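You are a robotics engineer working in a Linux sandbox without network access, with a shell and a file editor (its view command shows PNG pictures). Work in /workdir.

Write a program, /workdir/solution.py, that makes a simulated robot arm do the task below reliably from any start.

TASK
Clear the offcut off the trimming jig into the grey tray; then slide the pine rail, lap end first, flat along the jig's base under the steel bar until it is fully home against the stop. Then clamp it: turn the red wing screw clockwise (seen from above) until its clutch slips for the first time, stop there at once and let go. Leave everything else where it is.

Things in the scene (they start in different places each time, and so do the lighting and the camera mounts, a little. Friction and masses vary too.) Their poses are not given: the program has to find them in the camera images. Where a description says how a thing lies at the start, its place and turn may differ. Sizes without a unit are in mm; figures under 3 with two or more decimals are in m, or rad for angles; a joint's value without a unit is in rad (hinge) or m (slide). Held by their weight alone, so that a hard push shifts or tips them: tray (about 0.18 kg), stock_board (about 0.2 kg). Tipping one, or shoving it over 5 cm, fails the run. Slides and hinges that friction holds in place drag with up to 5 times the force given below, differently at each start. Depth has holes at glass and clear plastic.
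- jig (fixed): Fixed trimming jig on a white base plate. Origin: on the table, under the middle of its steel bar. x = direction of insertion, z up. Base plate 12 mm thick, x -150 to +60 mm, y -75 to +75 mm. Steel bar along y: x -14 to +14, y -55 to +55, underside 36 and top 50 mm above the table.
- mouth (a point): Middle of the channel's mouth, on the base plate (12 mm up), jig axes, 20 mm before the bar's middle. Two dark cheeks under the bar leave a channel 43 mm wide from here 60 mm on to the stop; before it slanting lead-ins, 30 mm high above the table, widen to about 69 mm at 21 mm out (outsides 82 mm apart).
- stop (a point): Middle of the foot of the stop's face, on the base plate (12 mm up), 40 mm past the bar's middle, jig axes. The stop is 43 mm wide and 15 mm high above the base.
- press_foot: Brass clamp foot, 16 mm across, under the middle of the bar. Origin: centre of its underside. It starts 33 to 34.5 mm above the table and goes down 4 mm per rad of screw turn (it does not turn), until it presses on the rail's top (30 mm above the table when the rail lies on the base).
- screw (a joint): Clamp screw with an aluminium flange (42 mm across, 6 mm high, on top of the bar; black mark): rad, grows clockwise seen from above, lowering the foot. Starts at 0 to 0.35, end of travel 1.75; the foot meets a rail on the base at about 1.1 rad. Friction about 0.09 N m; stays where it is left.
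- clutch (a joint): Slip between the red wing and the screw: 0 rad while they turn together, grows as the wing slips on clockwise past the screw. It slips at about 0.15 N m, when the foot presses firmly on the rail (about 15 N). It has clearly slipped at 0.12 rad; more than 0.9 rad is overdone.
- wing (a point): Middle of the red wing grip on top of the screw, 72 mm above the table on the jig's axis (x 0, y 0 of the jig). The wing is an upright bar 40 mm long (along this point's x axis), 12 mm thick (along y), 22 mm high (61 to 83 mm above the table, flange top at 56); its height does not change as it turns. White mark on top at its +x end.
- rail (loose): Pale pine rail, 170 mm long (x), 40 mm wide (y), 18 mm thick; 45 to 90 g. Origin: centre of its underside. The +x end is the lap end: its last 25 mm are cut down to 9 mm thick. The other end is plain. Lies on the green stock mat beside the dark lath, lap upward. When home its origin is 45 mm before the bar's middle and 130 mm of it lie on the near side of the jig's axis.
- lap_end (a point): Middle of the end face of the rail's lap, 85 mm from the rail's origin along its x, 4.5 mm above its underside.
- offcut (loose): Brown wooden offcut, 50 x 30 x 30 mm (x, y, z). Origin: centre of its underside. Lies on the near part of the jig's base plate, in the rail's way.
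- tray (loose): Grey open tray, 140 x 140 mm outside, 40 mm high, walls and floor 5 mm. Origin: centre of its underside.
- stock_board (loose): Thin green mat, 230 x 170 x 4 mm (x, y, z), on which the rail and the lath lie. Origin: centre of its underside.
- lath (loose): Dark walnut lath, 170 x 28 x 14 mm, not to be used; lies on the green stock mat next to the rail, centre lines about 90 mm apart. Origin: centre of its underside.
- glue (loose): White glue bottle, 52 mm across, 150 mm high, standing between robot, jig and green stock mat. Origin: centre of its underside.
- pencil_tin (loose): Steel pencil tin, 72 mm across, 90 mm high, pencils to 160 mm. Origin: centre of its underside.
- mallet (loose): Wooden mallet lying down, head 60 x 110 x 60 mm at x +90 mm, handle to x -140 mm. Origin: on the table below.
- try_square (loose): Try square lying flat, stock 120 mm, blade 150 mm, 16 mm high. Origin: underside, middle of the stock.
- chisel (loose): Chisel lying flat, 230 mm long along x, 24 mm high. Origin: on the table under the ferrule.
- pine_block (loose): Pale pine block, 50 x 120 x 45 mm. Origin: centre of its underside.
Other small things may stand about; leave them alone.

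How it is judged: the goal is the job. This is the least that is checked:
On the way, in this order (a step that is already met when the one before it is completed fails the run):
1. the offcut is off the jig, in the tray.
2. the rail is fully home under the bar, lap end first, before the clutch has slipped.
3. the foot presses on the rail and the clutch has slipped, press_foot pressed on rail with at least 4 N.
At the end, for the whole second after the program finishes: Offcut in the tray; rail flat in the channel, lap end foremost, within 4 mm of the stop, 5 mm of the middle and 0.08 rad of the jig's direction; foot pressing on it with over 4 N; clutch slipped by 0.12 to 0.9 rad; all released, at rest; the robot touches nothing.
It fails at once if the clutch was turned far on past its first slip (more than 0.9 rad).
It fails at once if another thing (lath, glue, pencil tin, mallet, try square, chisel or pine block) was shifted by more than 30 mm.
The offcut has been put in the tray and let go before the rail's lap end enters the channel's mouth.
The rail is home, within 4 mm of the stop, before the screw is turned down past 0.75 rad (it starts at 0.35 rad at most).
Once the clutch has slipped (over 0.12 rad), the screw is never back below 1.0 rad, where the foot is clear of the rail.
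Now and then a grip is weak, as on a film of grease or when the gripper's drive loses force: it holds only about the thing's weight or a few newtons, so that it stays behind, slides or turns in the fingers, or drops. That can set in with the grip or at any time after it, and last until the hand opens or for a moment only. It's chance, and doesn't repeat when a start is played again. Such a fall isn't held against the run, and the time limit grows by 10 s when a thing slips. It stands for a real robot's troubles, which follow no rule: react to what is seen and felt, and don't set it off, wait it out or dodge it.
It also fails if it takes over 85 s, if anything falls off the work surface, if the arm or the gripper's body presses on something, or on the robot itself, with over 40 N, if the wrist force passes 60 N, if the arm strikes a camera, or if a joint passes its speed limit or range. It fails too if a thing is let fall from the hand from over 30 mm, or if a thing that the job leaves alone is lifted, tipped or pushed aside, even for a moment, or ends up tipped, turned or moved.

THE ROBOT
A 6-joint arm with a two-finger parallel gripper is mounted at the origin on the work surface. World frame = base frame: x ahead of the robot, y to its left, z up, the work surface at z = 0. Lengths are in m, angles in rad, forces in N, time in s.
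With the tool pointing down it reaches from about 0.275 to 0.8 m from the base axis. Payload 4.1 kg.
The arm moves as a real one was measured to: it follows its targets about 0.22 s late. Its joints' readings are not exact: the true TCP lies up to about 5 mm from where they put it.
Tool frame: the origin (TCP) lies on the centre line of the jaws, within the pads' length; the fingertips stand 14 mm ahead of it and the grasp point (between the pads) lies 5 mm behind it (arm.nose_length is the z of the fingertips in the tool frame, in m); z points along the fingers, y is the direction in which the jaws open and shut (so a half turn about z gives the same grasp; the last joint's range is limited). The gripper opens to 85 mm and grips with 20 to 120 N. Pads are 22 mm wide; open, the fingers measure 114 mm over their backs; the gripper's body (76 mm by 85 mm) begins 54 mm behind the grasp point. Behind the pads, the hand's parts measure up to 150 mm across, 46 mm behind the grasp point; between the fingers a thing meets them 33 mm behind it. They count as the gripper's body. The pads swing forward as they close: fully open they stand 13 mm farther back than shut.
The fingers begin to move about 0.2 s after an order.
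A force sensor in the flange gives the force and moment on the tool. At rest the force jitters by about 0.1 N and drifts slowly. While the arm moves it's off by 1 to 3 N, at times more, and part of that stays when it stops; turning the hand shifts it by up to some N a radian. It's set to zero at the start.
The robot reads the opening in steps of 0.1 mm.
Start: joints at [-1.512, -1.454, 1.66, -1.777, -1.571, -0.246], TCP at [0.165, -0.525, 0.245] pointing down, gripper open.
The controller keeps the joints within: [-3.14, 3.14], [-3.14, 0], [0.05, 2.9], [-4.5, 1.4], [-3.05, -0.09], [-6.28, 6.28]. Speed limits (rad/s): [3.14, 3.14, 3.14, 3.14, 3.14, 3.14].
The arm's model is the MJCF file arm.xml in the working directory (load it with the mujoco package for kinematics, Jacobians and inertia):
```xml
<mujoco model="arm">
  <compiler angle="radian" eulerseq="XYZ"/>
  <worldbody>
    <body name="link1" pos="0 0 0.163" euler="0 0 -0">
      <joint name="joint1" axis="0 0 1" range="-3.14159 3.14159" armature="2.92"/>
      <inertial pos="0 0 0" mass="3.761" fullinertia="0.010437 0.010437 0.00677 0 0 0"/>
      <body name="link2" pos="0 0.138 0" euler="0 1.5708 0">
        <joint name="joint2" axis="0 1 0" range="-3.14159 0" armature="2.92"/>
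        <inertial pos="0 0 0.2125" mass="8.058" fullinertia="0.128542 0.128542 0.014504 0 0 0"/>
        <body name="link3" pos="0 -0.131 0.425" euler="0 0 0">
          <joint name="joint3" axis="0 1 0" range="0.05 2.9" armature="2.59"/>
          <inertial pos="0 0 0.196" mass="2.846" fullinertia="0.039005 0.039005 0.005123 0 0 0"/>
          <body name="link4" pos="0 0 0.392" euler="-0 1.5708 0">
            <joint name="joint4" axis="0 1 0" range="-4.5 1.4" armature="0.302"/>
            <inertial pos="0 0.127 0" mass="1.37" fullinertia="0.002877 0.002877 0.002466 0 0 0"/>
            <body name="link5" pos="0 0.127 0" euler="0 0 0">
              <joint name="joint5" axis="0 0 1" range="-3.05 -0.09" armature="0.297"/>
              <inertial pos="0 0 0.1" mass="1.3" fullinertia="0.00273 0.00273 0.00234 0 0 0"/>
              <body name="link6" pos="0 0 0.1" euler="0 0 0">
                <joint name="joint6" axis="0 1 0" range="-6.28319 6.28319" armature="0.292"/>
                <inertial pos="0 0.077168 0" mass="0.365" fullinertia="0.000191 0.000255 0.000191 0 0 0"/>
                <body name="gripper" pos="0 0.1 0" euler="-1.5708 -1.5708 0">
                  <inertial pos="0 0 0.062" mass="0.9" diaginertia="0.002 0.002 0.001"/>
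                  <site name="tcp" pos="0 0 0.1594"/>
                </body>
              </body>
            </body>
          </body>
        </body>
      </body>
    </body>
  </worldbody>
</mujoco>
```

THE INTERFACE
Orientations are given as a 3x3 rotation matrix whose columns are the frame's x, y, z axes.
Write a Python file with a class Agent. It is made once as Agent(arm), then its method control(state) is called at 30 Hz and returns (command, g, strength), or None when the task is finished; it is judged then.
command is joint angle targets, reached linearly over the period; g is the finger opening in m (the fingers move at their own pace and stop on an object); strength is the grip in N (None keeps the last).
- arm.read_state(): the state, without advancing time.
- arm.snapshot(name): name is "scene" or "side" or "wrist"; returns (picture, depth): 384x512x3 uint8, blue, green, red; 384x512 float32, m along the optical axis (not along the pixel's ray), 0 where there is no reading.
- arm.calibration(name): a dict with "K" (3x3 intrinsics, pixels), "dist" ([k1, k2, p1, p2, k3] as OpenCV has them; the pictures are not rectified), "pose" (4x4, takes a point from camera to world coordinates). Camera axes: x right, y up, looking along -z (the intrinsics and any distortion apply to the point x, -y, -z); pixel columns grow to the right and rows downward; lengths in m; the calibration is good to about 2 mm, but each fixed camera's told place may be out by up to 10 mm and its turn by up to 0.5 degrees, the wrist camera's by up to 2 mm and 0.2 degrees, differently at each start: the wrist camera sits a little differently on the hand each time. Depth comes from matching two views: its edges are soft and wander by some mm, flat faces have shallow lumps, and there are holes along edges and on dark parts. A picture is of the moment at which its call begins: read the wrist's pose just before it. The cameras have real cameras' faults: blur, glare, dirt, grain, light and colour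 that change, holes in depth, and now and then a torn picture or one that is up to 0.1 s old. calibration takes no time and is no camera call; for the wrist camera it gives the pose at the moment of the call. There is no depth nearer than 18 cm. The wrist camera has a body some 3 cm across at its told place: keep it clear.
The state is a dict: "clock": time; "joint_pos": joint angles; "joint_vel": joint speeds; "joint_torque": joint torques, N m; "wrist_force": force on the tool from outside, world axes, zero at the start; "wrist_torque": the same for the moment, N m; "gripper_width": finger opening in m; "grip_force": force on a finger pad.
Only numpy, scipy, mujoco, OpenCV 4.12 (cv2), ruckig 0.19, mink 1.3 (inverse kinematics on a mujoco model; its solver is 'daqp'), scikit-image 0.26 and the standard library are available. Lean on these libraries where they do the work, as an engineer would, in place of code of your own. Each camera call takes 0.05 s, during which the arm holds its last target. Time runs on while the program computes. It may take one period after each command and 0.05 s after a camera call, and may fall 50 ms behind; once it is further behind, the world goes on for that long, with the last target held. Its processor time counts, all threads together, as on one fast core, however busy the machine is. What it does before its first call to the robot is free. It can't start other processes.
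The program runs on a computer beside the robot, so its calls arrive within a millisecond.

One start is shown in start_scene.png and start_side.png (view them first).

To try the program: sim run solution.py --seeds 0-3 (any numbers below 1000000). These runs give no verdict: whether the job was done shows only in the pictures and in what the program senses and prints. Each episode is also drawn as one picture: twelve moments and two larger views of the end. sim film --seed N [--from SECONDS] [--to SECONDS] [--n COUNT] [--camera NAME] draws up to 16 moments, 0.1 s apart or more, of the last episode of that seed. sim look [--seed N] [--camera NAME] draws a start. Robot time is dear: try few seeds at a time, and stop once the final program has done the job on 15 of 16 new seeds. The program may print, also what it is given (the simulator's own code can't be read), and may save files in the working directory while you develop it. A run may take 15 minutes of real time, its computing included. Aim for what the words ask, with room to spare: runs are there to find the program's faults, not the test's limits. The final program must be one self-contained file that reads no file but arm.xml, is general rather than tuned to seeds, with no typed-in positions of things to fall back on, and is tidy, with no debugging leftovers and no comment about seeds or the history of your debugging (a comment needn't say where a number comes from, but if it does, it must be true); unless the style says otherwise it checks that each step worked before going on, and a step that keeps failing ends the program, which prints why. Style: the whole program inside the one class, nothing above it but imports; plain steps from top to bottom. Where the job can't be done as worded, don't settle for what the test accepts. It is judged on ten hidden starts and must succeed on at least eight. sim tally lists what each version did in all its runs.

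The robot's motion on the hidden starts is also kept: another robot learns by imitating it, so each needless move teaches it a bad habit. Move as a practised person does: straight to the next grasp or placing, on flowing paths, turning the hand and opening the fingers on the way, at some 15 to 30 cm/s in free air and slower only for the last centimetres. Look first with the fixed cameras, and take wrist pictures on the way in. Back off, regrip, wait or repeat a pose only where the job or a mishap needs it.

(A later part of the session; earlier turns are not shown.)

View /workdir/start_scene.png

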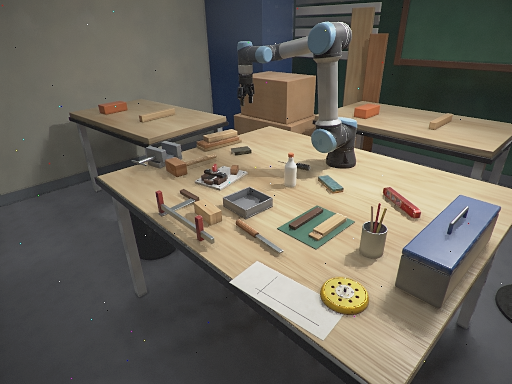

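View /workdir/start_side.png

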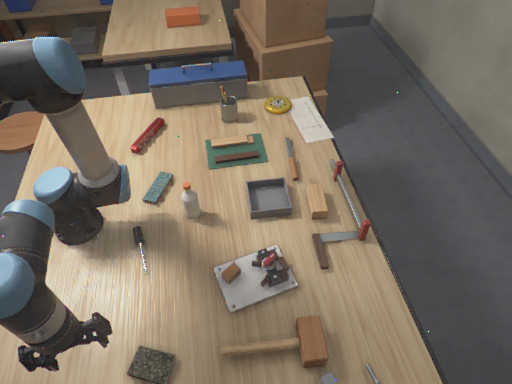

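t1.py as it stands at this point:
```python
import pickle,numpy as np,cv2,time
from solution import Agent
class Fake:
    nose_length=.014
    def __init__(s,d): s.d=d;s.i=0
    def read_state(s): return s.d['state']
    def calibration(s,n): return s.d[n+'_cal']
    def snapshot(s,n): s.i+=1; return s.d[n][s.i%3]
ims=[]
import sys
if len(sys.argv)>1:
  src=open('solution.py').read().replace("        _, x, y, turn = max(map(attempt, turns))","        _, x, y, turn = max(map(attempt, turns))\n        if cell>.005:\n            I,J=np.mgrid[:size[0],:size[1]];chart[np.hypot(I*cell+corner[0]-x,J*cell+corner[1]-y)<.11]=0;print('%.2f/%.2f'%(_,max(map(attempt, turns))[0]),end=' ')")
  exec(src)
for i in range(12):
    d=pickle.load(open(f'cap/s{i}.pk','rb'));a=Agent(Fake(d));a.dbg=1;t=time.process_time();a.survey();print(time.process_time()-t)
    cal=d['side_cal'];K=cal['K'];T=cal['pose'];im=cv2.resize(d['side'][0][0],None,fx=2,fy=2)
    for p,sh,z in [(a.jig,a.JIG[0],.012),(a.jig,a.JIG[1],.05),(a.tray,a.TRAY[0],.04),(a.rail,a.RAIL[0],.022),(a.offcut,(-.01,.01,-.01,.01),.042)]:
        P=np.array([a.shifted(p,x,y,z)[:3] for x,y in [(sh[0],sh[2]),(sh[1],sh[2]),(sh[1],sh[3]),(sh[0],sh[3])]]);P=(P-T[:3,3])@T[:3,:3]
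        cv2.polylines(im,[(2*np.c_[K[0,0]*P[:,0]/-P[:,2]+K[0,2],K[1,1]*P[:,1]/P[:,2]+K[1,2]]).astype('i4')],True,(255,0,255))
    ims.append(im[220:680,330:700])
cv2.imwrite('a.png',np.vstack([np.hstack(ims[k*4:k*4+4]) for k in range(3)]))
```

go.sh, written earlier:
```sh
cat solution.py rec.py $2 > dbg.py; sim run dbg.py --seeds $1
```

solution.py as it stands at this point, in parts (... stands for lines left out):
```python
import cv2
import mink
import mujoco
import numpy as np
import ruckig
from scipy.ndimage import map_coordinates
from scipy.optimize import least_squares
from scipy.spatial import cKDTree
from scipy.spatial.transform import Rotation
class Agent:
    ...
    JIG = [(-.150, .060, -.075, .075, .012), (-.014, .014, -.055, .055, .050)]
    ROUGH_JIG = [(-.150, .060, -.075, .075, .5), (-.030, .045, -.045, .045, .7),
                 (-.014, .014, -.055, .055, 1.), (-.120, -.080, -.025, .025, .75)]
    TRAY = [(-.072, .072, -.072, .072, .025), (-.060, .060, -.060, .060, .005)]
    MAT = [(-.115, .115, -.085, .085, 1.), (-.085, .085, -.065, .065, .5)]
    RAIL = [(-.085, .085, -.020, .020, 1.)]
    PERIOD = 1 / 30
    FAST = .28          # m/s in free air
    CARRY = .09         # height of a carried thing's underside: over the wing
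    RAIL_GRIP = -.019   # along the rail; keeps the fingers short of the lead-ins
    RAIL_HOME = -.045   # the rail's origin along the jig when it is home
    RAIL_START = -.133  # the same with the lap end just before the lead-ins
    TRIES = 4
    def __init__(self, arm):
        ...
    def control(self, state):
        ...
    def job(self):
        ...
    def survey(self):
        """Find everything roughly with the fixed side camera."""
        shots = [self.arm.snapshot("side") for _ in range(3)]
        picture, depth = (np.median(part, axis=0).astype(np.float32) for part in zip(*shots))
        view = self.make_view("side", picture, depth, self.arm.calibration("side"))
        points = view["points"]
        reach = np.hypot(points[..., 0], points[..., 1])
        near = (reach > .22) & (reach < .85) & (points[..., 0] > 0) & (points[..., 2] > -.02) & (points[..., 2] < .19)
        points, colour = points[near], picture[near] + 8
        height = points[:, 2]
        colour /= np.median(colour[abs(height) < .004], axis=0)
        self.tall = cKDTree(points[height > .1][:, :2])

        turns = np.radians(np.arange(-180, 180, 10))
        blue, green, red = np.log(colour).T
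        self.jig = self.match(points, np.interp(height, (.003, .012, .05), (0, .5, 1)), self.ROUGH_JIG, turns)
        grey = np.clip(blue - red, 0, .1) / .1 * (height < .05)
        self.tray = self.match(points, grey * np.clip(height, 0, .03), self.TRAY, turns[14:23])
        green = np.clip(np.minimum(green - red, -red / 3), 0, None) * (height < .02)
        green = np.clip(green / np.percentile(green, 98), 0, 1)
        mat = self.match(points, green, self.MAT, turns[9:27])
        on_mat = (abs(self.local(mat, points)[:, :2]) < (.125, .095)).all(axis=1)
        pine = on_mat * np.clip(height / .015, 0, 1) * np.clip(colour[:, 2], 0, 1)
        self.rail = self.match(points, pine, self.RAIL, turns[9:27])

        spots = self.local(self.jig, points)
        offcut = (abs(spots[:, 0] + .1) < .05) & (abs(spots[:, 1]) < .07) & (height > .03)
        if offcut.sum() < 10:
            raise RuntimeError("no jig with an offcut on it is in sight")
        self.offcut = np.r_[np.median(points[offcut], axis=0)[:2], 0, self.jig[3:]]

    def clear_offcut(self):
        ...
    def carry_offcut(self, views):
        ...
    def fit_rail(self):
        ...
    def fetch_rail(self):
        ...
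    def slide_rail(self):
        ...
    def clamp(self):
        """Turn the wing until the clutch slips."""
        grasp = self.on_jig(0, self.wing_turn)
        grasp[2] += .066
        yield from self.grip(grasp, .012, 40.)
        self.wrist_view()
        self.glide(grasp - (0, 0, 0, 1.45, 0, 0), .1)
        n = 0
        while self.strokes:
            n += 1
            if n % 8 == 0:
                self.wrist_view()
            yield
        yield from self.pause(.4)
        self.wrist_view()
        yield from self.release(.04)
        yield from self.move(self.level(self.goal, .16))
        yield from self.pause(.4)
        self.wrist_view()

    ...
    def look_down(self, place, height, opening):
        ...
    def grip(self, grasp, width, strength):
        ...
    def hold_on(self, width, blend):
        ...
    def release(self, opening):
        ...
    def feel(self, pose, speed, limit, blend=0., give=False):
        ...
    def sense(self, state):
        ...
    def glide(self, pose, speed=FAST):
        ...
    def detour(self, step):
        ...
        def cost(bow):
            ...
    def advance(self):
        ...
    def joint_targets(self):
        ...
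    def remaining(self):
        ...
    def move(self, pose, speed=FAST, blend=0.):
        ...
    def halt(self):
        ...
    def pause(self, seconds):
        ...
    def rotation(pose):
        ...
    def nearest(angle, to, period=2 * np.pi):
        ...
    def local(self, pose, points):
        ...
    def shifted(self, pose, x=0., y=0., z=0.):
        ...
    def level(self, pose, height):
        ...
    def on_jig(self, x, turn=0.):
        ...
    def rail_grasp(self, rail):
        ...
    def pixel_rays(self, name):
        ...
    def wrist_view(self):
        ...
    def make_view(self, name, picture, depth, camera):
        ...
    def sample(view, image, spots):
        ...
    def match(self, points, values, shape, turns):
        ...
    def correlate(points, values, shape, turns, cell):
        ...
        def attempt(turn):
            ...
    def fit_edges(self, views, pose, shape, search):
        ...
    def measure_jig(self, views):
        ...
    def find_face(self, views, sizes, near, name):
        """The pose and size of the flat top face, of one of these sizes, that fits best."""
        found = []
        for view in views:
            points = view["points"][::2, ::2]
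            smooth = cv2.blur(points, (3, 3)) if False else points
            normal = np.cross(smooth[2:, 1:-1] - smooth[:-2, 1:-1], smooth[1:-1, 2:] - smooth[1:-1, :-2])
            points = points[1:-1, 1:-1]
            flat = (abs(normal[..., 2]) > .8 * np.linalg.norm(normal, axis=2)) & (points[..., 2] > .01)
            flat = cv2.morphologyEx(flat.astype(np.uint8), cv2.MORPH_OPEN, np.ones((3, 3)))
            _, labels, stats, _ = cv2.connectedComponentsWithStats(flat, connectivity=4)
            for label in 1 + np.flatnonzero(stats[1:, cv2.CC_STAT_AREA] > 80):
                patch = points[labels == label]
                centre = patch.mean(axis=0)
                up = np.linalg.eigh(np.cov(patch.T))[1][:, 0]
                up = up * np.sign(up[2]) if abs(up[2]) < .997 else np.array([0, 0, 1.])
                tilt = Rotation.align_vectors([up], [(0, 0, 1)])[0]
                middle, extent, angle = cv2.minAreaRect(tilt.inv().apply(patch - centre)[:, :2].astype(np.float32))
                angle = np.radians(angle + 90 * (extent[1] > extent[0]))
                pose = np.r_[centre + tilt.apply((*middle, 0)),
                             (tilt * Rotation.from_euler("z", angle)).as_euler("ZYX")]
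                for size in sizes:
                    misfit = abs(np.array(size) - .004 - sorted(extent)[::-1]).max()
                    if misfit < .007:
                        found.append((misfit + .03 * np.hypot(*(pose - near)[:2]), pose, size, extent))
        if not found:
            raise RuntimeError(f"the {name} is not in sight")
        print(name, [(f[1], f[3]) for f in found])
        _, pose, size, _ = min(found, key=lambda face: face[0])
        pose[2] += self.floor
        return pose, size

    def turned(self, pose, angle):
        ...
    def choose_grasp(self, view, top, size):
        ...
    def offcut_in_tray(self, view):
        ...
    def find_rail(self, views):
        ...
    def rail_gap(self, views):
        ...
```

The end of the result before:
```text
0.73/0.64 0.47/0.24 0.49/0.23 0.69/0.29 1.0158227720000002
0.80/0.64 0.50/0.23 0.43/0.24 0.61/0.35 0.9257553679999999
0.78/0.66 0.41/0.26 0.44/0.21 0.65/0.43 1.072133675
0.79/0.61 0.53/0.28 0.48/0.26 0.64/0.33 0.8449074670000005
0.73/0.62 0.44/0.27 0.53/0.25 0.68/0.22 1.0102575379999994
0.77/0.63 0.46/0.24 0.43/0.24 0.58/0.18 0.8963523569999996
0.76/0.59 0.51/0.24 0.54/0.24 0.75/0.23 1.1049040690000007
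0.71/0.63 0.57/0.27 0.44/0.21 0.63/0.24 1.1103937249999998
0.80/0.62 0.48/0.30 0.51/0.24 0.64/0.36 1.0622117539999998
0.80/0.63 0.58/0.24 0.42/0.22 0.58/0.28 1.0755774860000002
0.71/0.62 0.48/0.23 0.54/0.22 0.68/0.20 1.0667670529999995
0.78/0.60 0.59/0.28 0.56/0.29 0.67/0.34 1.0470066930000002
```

```bash
cd /workdir; python - <<'E'
s=open('solution.py').read()
s=s.replace('''        self.jig = self.match(points, np.interp(height, (.003, .012, .05), (0, .5, 1)), self.ROUGH_JIG, turns)
''','''        wing = cKDTree(points[(red - green > .15) & (abs(height - .078) < .01)][:, :2])
        by_wing = np.isfinite(wing.query(points[:, :2], distance_upper_bound=.18)[0])
        relief = np.interp(height, (.003, .012, .05), (0, .5, 1)) * np.where(by_wing, 1, .4)
        self.jig = self.match(points, relief, self.ROUGH_JIG, turns)
''')
open('solution.py','w').write(s)
E
python t1.py 1; sh go.sh 0
```

```text
0.73/0.52 0.47/0.24 0.49/0.23 0.69/0.29 1.2057859489999998
0.80/0.63 0.50/0.23 0.43/0.24 0.61/0.35 1.1351408790000002
0.78/0.57 0.41/0.26 0.44/0.21 0.65/0.43 1.0156645840000005
0.79/0.51 0.53/0.28 0.48/0.26 0.64/0.33 1.259290289
0.73/0.56 0.44/0.27 0.53/0.25 0.68/0.22 1.2318821389999997
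0.77/0.58 0.46/0.24 0.43/0.24 0.58/0.18 1.258083032000001
0.76/0.61 0.51/0.24 0.54/0.24 0.75/0.23 1.369883656999999
0.71/0.58 0.57/0.27 0.44/0.21 0.63/0.24 1.3157536969999999
0.80/0.54 0.48/0.30 0.51/0.24 0.64/0.36 1.3161330109999998
0.80/0.68 0.58/0.24 0.42/0.22 0.58/0.28 1.1805911780000002
0.71/0.59 0.48/0.23 0.54/0.22 0.68/0.20 1.2140668010000013
0.78/0.49 0.59/0.28 0.56/0.29 0.67/0.34 1.1528090379999991
seed 0: ran (31.28 s, 0.32 s of it while the program computed)
  peaks (forces smoothed over 0.04 s; joint_speed as a share of its limit): {'wrist_N': 24.62, 'joint_speed': 0.35}
  printed:
    key 0.4885
    jig [ 0.6117  0.2393 -0.0046 -0.3013  0.      0.    ] 0.3158468605717131 [ 0.0001 -0.0001] 1861
    offcut [(array([0.6489, 0.2657, 0.0362, 1.2844, 0.    , 0.    ]), (0.021678032353520393, 0.019212987273931503)), (array([0.6229, 0.2754, 0.0505, 1.2919, 0.    , 0.    ]), (0.029685761779546738, 0.02244141697883606)), (array([0.6012, 0.2033, 0.0504, 1.2798, 0.    , 0.    ]), (0.031138213351368904, 0.02391461655497551)), (array([0.5317, 0.2633, 0.0422, 1.1682, 0.    , 0.    ]), (0.04341654106974602, 0.02438894473016262)), (array([0.6486, 0.2644, 0.0363, 1.3066, 0.    , 0.    ]), (0.02248135581612587, 0.019975442439317703)), (array([0.6276, 0.1969, 0.0364, 1.2857, 0.    , 0.    ]), (0.024256067350506783, 0.020160406827926636)), (array([0.622 , 0.2745, 0.0505, 1.266 , 0.    , 0.    ]), (0.02977820485830307, 0.023581860587000847)), (array([0.6004, 0.2037, 0.0505, 1.2822, 0.    , 0.    ]), (0.02960686758160591, 0.022069912403821945)), (array([0.5313, 0.2627, 0.0421, 1.1943, 0.    , 0.    ]), (0.043978940695524216, 0.024003969505429268))]
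    in tray 509
    rail [(array([ 0.6012, -0.2702,  0.0222,  0.4325,  0.    ,  0.    ]), (0.1407979279756546, 0.03500816598534584)), (array([ 0.6014, -0.2704,  0.0221,  0.4329,  0.    ,  0.    ]), (0.14023926854133606, 0.035128287971019745))]
    lap 228 1
    touch 0.0007703722807248202
    stop True [-0.001   0.0001 -0.0002]
    jig [ 0.6117  0.2391 -0.0049 -0.306   0.      0.    ] 0.32783262977608096 [0.0019 0.0009] 2445
    gap 0.0004999999999998894
    Done: offcut in the tray, rail home and clamped.
seed 0 drawn, picture: /workdir/pics/film_14_0.png
1 run
```

```bash
cd /workdir; cat > pl.py <<'E'
import pickle,sys,numpy as np,cv2
D=pickle.load(open(f'logs/{sys.argv[1]}.pk','rb'));L=D['log']
t=np.array([l['clock'] for l in L]);t0=float(sys.argv[2]) if len(sys.argv)>2 else 0;t1=float(sys.argv[3]) if len(sys.argv)>3 else t[-1]
m=(t>=t0)&(t<=t1);g=lambda k:np.array([l[k] for l in L])[m];T=t[m]
P=g('pose');v=np.linalg.norm(np.gradient(P[:,:3],T,axis=0),axis=1)
F=g('wrist_force')
rows=[('speed,z',np.c_[v,P[:,2]]),('yaw',P[:,3:4]),('F',F-F[0]),('Tz',g('wrist_torque')[:,2:]),('width',g('gripper_width')[:,None]),('grip',g('grip_force')[:,None])]
W=1800;H=190;im=np.full((H*len(rows)+20,W,3),255,'u1');X=((T-t0)/(t1-t0)*(W-70)+60)
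for s in np.arange(np.ceil(t0),t1): x=int((s-t0)/(t1-t0)*(W-70)+60);im[:,x]=220;cv2.putText(im,'%d'%s,(x,im.shape[0]-5),0,.45,0)
for i,(n,Y) in enumerate(rows):
    lo,hi=Y.min(),Y.max()+1e-9
    for f in np.linspace(0,1,5): y=int(i*H+H-10-f*(H-20));im[y,60:]=225;cv2.putText(im,'%.3g'%(lo+f*(hi-lo)),(0,y+4),0,.4,0)
    for k in range(Y.shape[1]): cv2.polylines(im,[np.c_[X,i*H+H-10-(Y[:,k]-lo)/(hi-lo)*(H-20)].astype('i4')],False,[(0,0,220),(0,150,0),(220,0,0)][k],1,16)
    cv2.putText(im,n,(70,i*H+22),0,.5,0)
cv2.imwrite('a.png',im)
w=None
for l in L:
    if l['where']!=w and len(sys.argv)>4: w=l['where'];print('%.2f'%l['clock'],w)
ps=[cv2.putText(p[2].copy(),'%.2f'%p[1],(5,20),0,.7,(255,0,255),2) for p in D['pics'] if p[0]=='wrist' and t0<=p[1]<=t1][:24]
while len(ps)%4: ps.append(ps[0]*0)
if ps: cv2.imwrite('b.png',np.vstack([np.hstack(ps[i:i+4]) for i in range(0,len(ps),4)]))
E
python pl.py 0.4885 0 31 1
```

View /workdir/a.png

View /workdir/b.png

View /workdir/pics/film_14_0.png

```text
0.00 clear_offcut/look_down/move
3.80 clear_offcut/look_down
4.50 clear_offcut/carry_offcut/grip/move
5.40 clear_offcut/carry_offcut/grip/feel
6.10 clear_offcut/carry_offcut/grip/pause
6.40 clear_offcut/carry_offcut/grip
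6.57 clear_offcut/carry_offcut/grip/pause
6.67 clear_offcut/carry_offcut/hold_on
8.00 clear_offcut/carry_offcut/move
8.53 clear_offcut/carry_offcut/feel
9.23 clear_offcut/carry_offcut/release
9.50 clear_offcut/carry_offcut/move
9.97 clear_offcut/carry_offcut
10.23 fit_rail/look_down/move
11.42 fit_rail/look_down
12.08 fit_rail/fetch_rail/grip/move
12.88 fit_rail/fetch_rail/grip/feel
13.58 fit_rail/fetch_rail/grip/pause
13.88 fit_rail/fetch_rail/grip
14.05 fit_rail/fetch_rail/grip/pause
14.15 fit_rail/fetch_rail/hold_on
16.80 fit_rail/fetch_rail/move
17.42 fit_rail/fetch_rail/feel
18.28 fit_rail/slide_rail/feel
20.55 fit_rail/release
20.85 fit_rail/move
21.28 fit_rail/look_down/move
21.78 fit_rail/look_down
22.45 clamp/grip/move
22.92 clamp/grip/feel
23.58 clamp/grip/pause
23.88 clamp/grip
24.05 clamp/grip/pause
24.15 clamp
27.92 clamp/pause
28.32 clamp/release
28.73 clamp/move
29.53 clamp/pause
29.93
```

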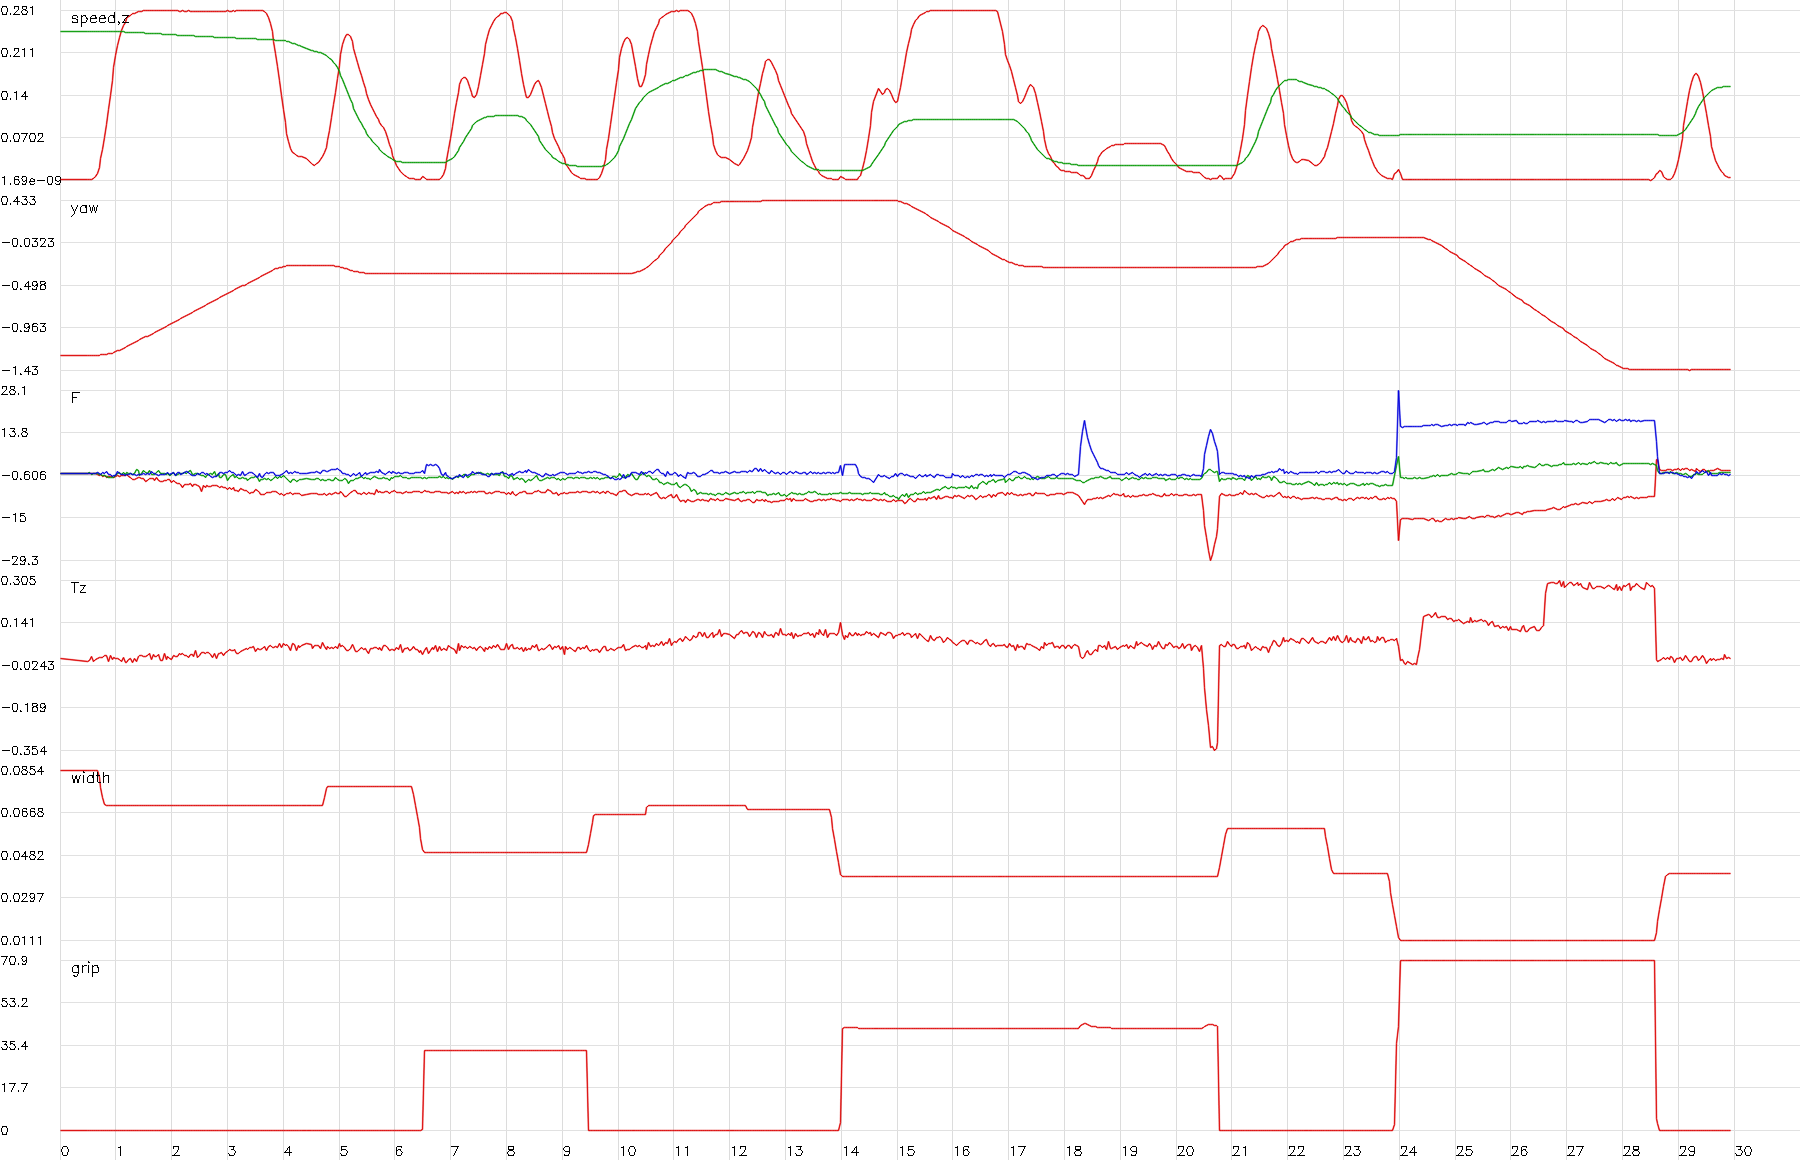

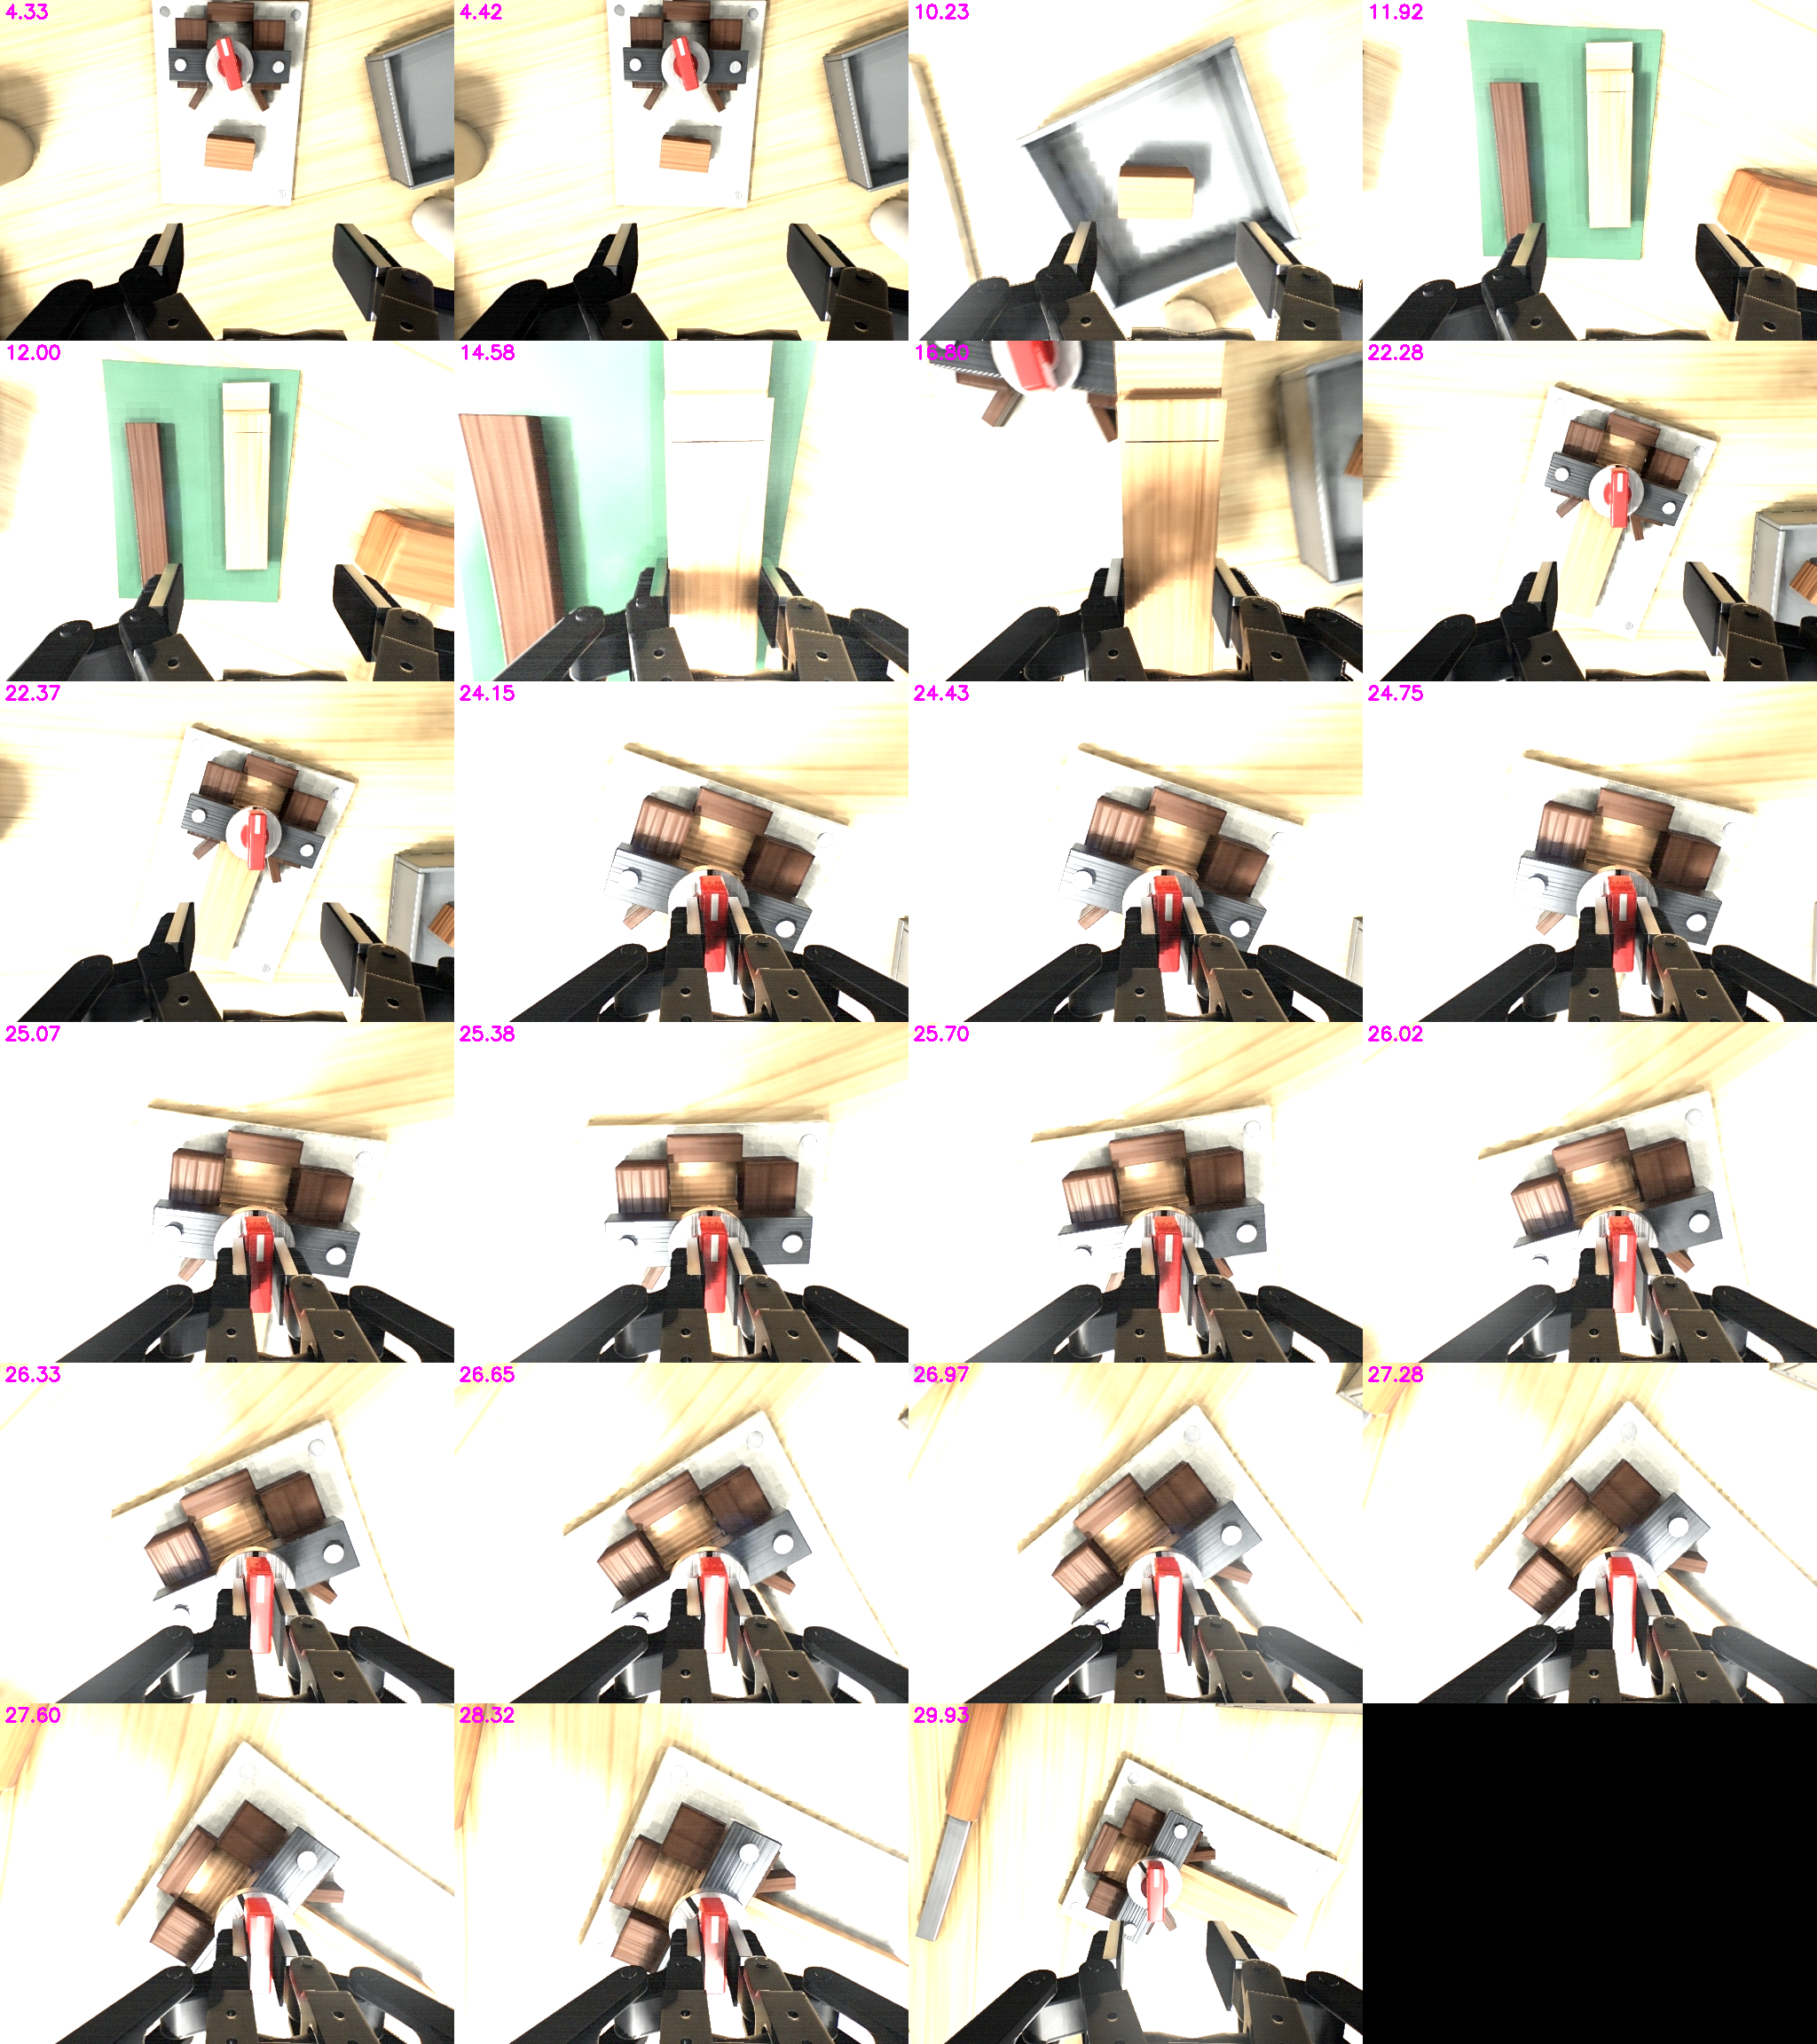

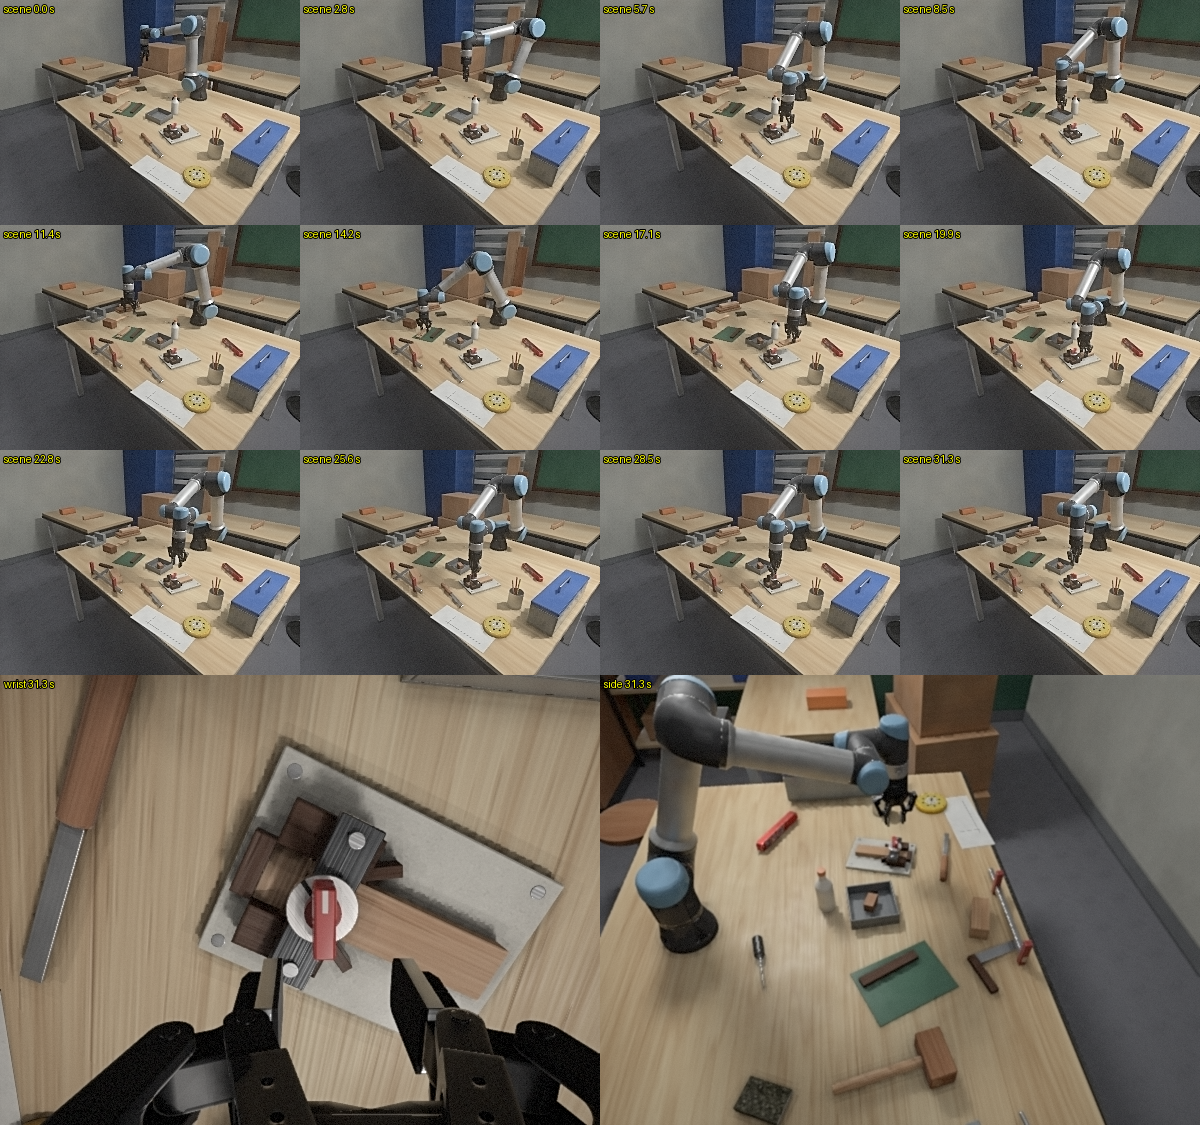

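```bash
cd /workdir; cat > v6.py <<'E'
import pickle,numpy as np,cv2
D=pickle.load(open('logs/0.4885.pk','rb'));ps=[p for p in D['pics'] if p[0]=='wrist']
a=np.hstack([cv2.resize(ps[i][2][170:290,230:350],None,fx=3,fy=3,interpolation=cv2.INTER_CUBIC) for i in (9,17,18,19,21)])
b=np.hstack([cv2.resize(cv2.applyColorMap(np.clip((ps[i][3]-.12)/.14*255,0,255).astype('u1'),cv2.COLORMAP_TURBO),(600,450)) for i in (5,6,8)])
cv2.imwrite('a.png',np.vstack([a,b]))
E
python v6.py
python - <<'E'
s=open('/workdir/solution.py').read()
s=s.replace('        print(name, [(f[1], f[3]) for f in found])\n','')
s=s.replace('        _, pose, size, _ = min(found, key=lambda face: face[0])\n','        _, pose, size, _ = min(found, key=lambda face: face[0])\n        print(name, pose, _)\n')
s=s.replace("if n % 8 == 0:","if n % 16 == 0:")
open('/workdir/solution.py','w').write(s)
E
sh go.sh 2-5
```

View /workdir/a.png

```text
seed 2: ran (25.08 s, 0.35 s of it while the program computed)
  peaks (forces smoothed over 0.04 s; joint_speed as a share of its limit): {'wrist_N': 23.96, 'joint_speed': 0.42}
  printed:
    key 0.4856
    jig [ 0.6204  0.2193 -0.0053 -0.2614  0.      0.    ] 0.6376494113381677 [-0.0031 -0.0016] 1786
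    offcut [0.5002 0.2248 0.0421 1.461  0.     0.    ] (0.04383647069334984, 0.02505326084792614)
    in tray 488
    rail [ 0.5089 -0.2758  0.0222  2.714   0.      0.    ] (0.03516353666782379, 0.14141082763671875)
    lap 0 236
    touch 0.0005766234569851945
    stop True [-0.0007  0.     -0.0002]
    jig [ 0.6203  0.2196 -0.0057 -0.2612  0.      0.    ] 0.58496061883812 [0.0011 0.001 ] 2590
    gap None
    Stopped: the rail is not in sight
seed 3: ran (24.17 s, 0.33 s of it while the program computed)
  peaks (forces smoothed over 0.04 s; joint_speed as a share of its limit): {'wrist_N': 27.06, 'joint_speed': 0.41}
  printed:
    key 0.4680
    jig [ 0.5353 -0.2295 -0.0031  0.0378  0.      0.    ] 0.47232504799333874 [0.0003 0.0003] 2265
    offcut [ 0.4296 -0.2373  0.0421  2.1412  0.      0.    ] (0.026312535628676414, 0.044823504984378815)
    in tray 472
    rail [0.4909 0.3064 0.0221 2.787  0.     0.    ] (0.035526093095541, 0.14059798419475555)
    lap 1 234
    touch 0.00040682270308900134
    stop True [ 0.0013  0.0004 -0.0003]
    jig [ 0.5359 -0.2277 -0.0035  0.0356  0.      0.    ] 0.465146455286892 [0.0008 0.0008] 2687
    gap None
    Stopped: the rail is not in sight
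seed 4: ran (24.12 s, 0.36 s of it while the program computed)
  peaks (forces smoothed over 0.04 s; joint_speed as a share of its limit): {'wrist_N': 39.86, 'joint_speed': 0.32}
  printed:
    key 0.5036
    jig [ 0.5646 -0.2676 -0.0068 -0.1469  0.      0.    ] 0.5566885290299122 [0.0005 0.0005] 1953
    offcut [ 0.4768 -0.2709  0.0421  0.1863  0.      0.    ] (0.04398179426789284, 0.024542517960071564)
    in tray 467
    rail [0.5996 0.3007 0.0221 3.0535 0.     0.    ] (0.03607778996229172, 0.1413138061761856)
    lap 3 225
    touch 0.0009225949506073382
    stop True [ 0.0003  0.0002 -0.0003]
    jig [ 0.5646 -0.2659 -0.0069 -0.1469  0.      0.    ] 0.5612353340083942 [0.0006 0.0008] 2528
    gap None
    Stopped: the rail is not in sight
seed 5: ran (29.91 s, 0.34 s of it while the program computed)
  peaks (forces smoothed over 0.04 s; joint_speed as a share of its limit): {'wrist_N': 33.01, 'joint_speed': 0.24}
  printed:
    key 0.4690
    jig [ 0.5455 -0.2664 -0.005  -0.1453  0.      0.    ] 0.29351406787535694 [-0.0004  0.0005] 2306
    offcut [ 0.4482 -0.241   0.042   3.038   0.      0.    ] (0.022751634940505028, 0.04336896166205406)
    in tray 470
    rail [0.5847 0.2282 0.0221 2.8114 0.     0.    ] (0.03666225075721741, 0.1404232531785965)
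    lap 8 219
    touch 0.0003709485027200386
    stop True [ 0.0003  0.0008 -0.0004]
    jig [ 0.5462 -0.2642 -0.0055 -0.1436  0.      0.    ] 0.27250719282830715 [0.0018 0.0005] 2646
    gap 0.0009999999999998899
    Done: offcut in the tray, rail home and clamped.
seed 2 drawn, picture: /workdir/pics/film_18_2.png
seed 3 drawn, picture: /workdir/pics/film_18_3.png
seed 4 drawn, picture: /workdir/pics/film_18_4.png
seed 5 drawn, picture: /workdir/pics/film_18_5.png
4 run
```

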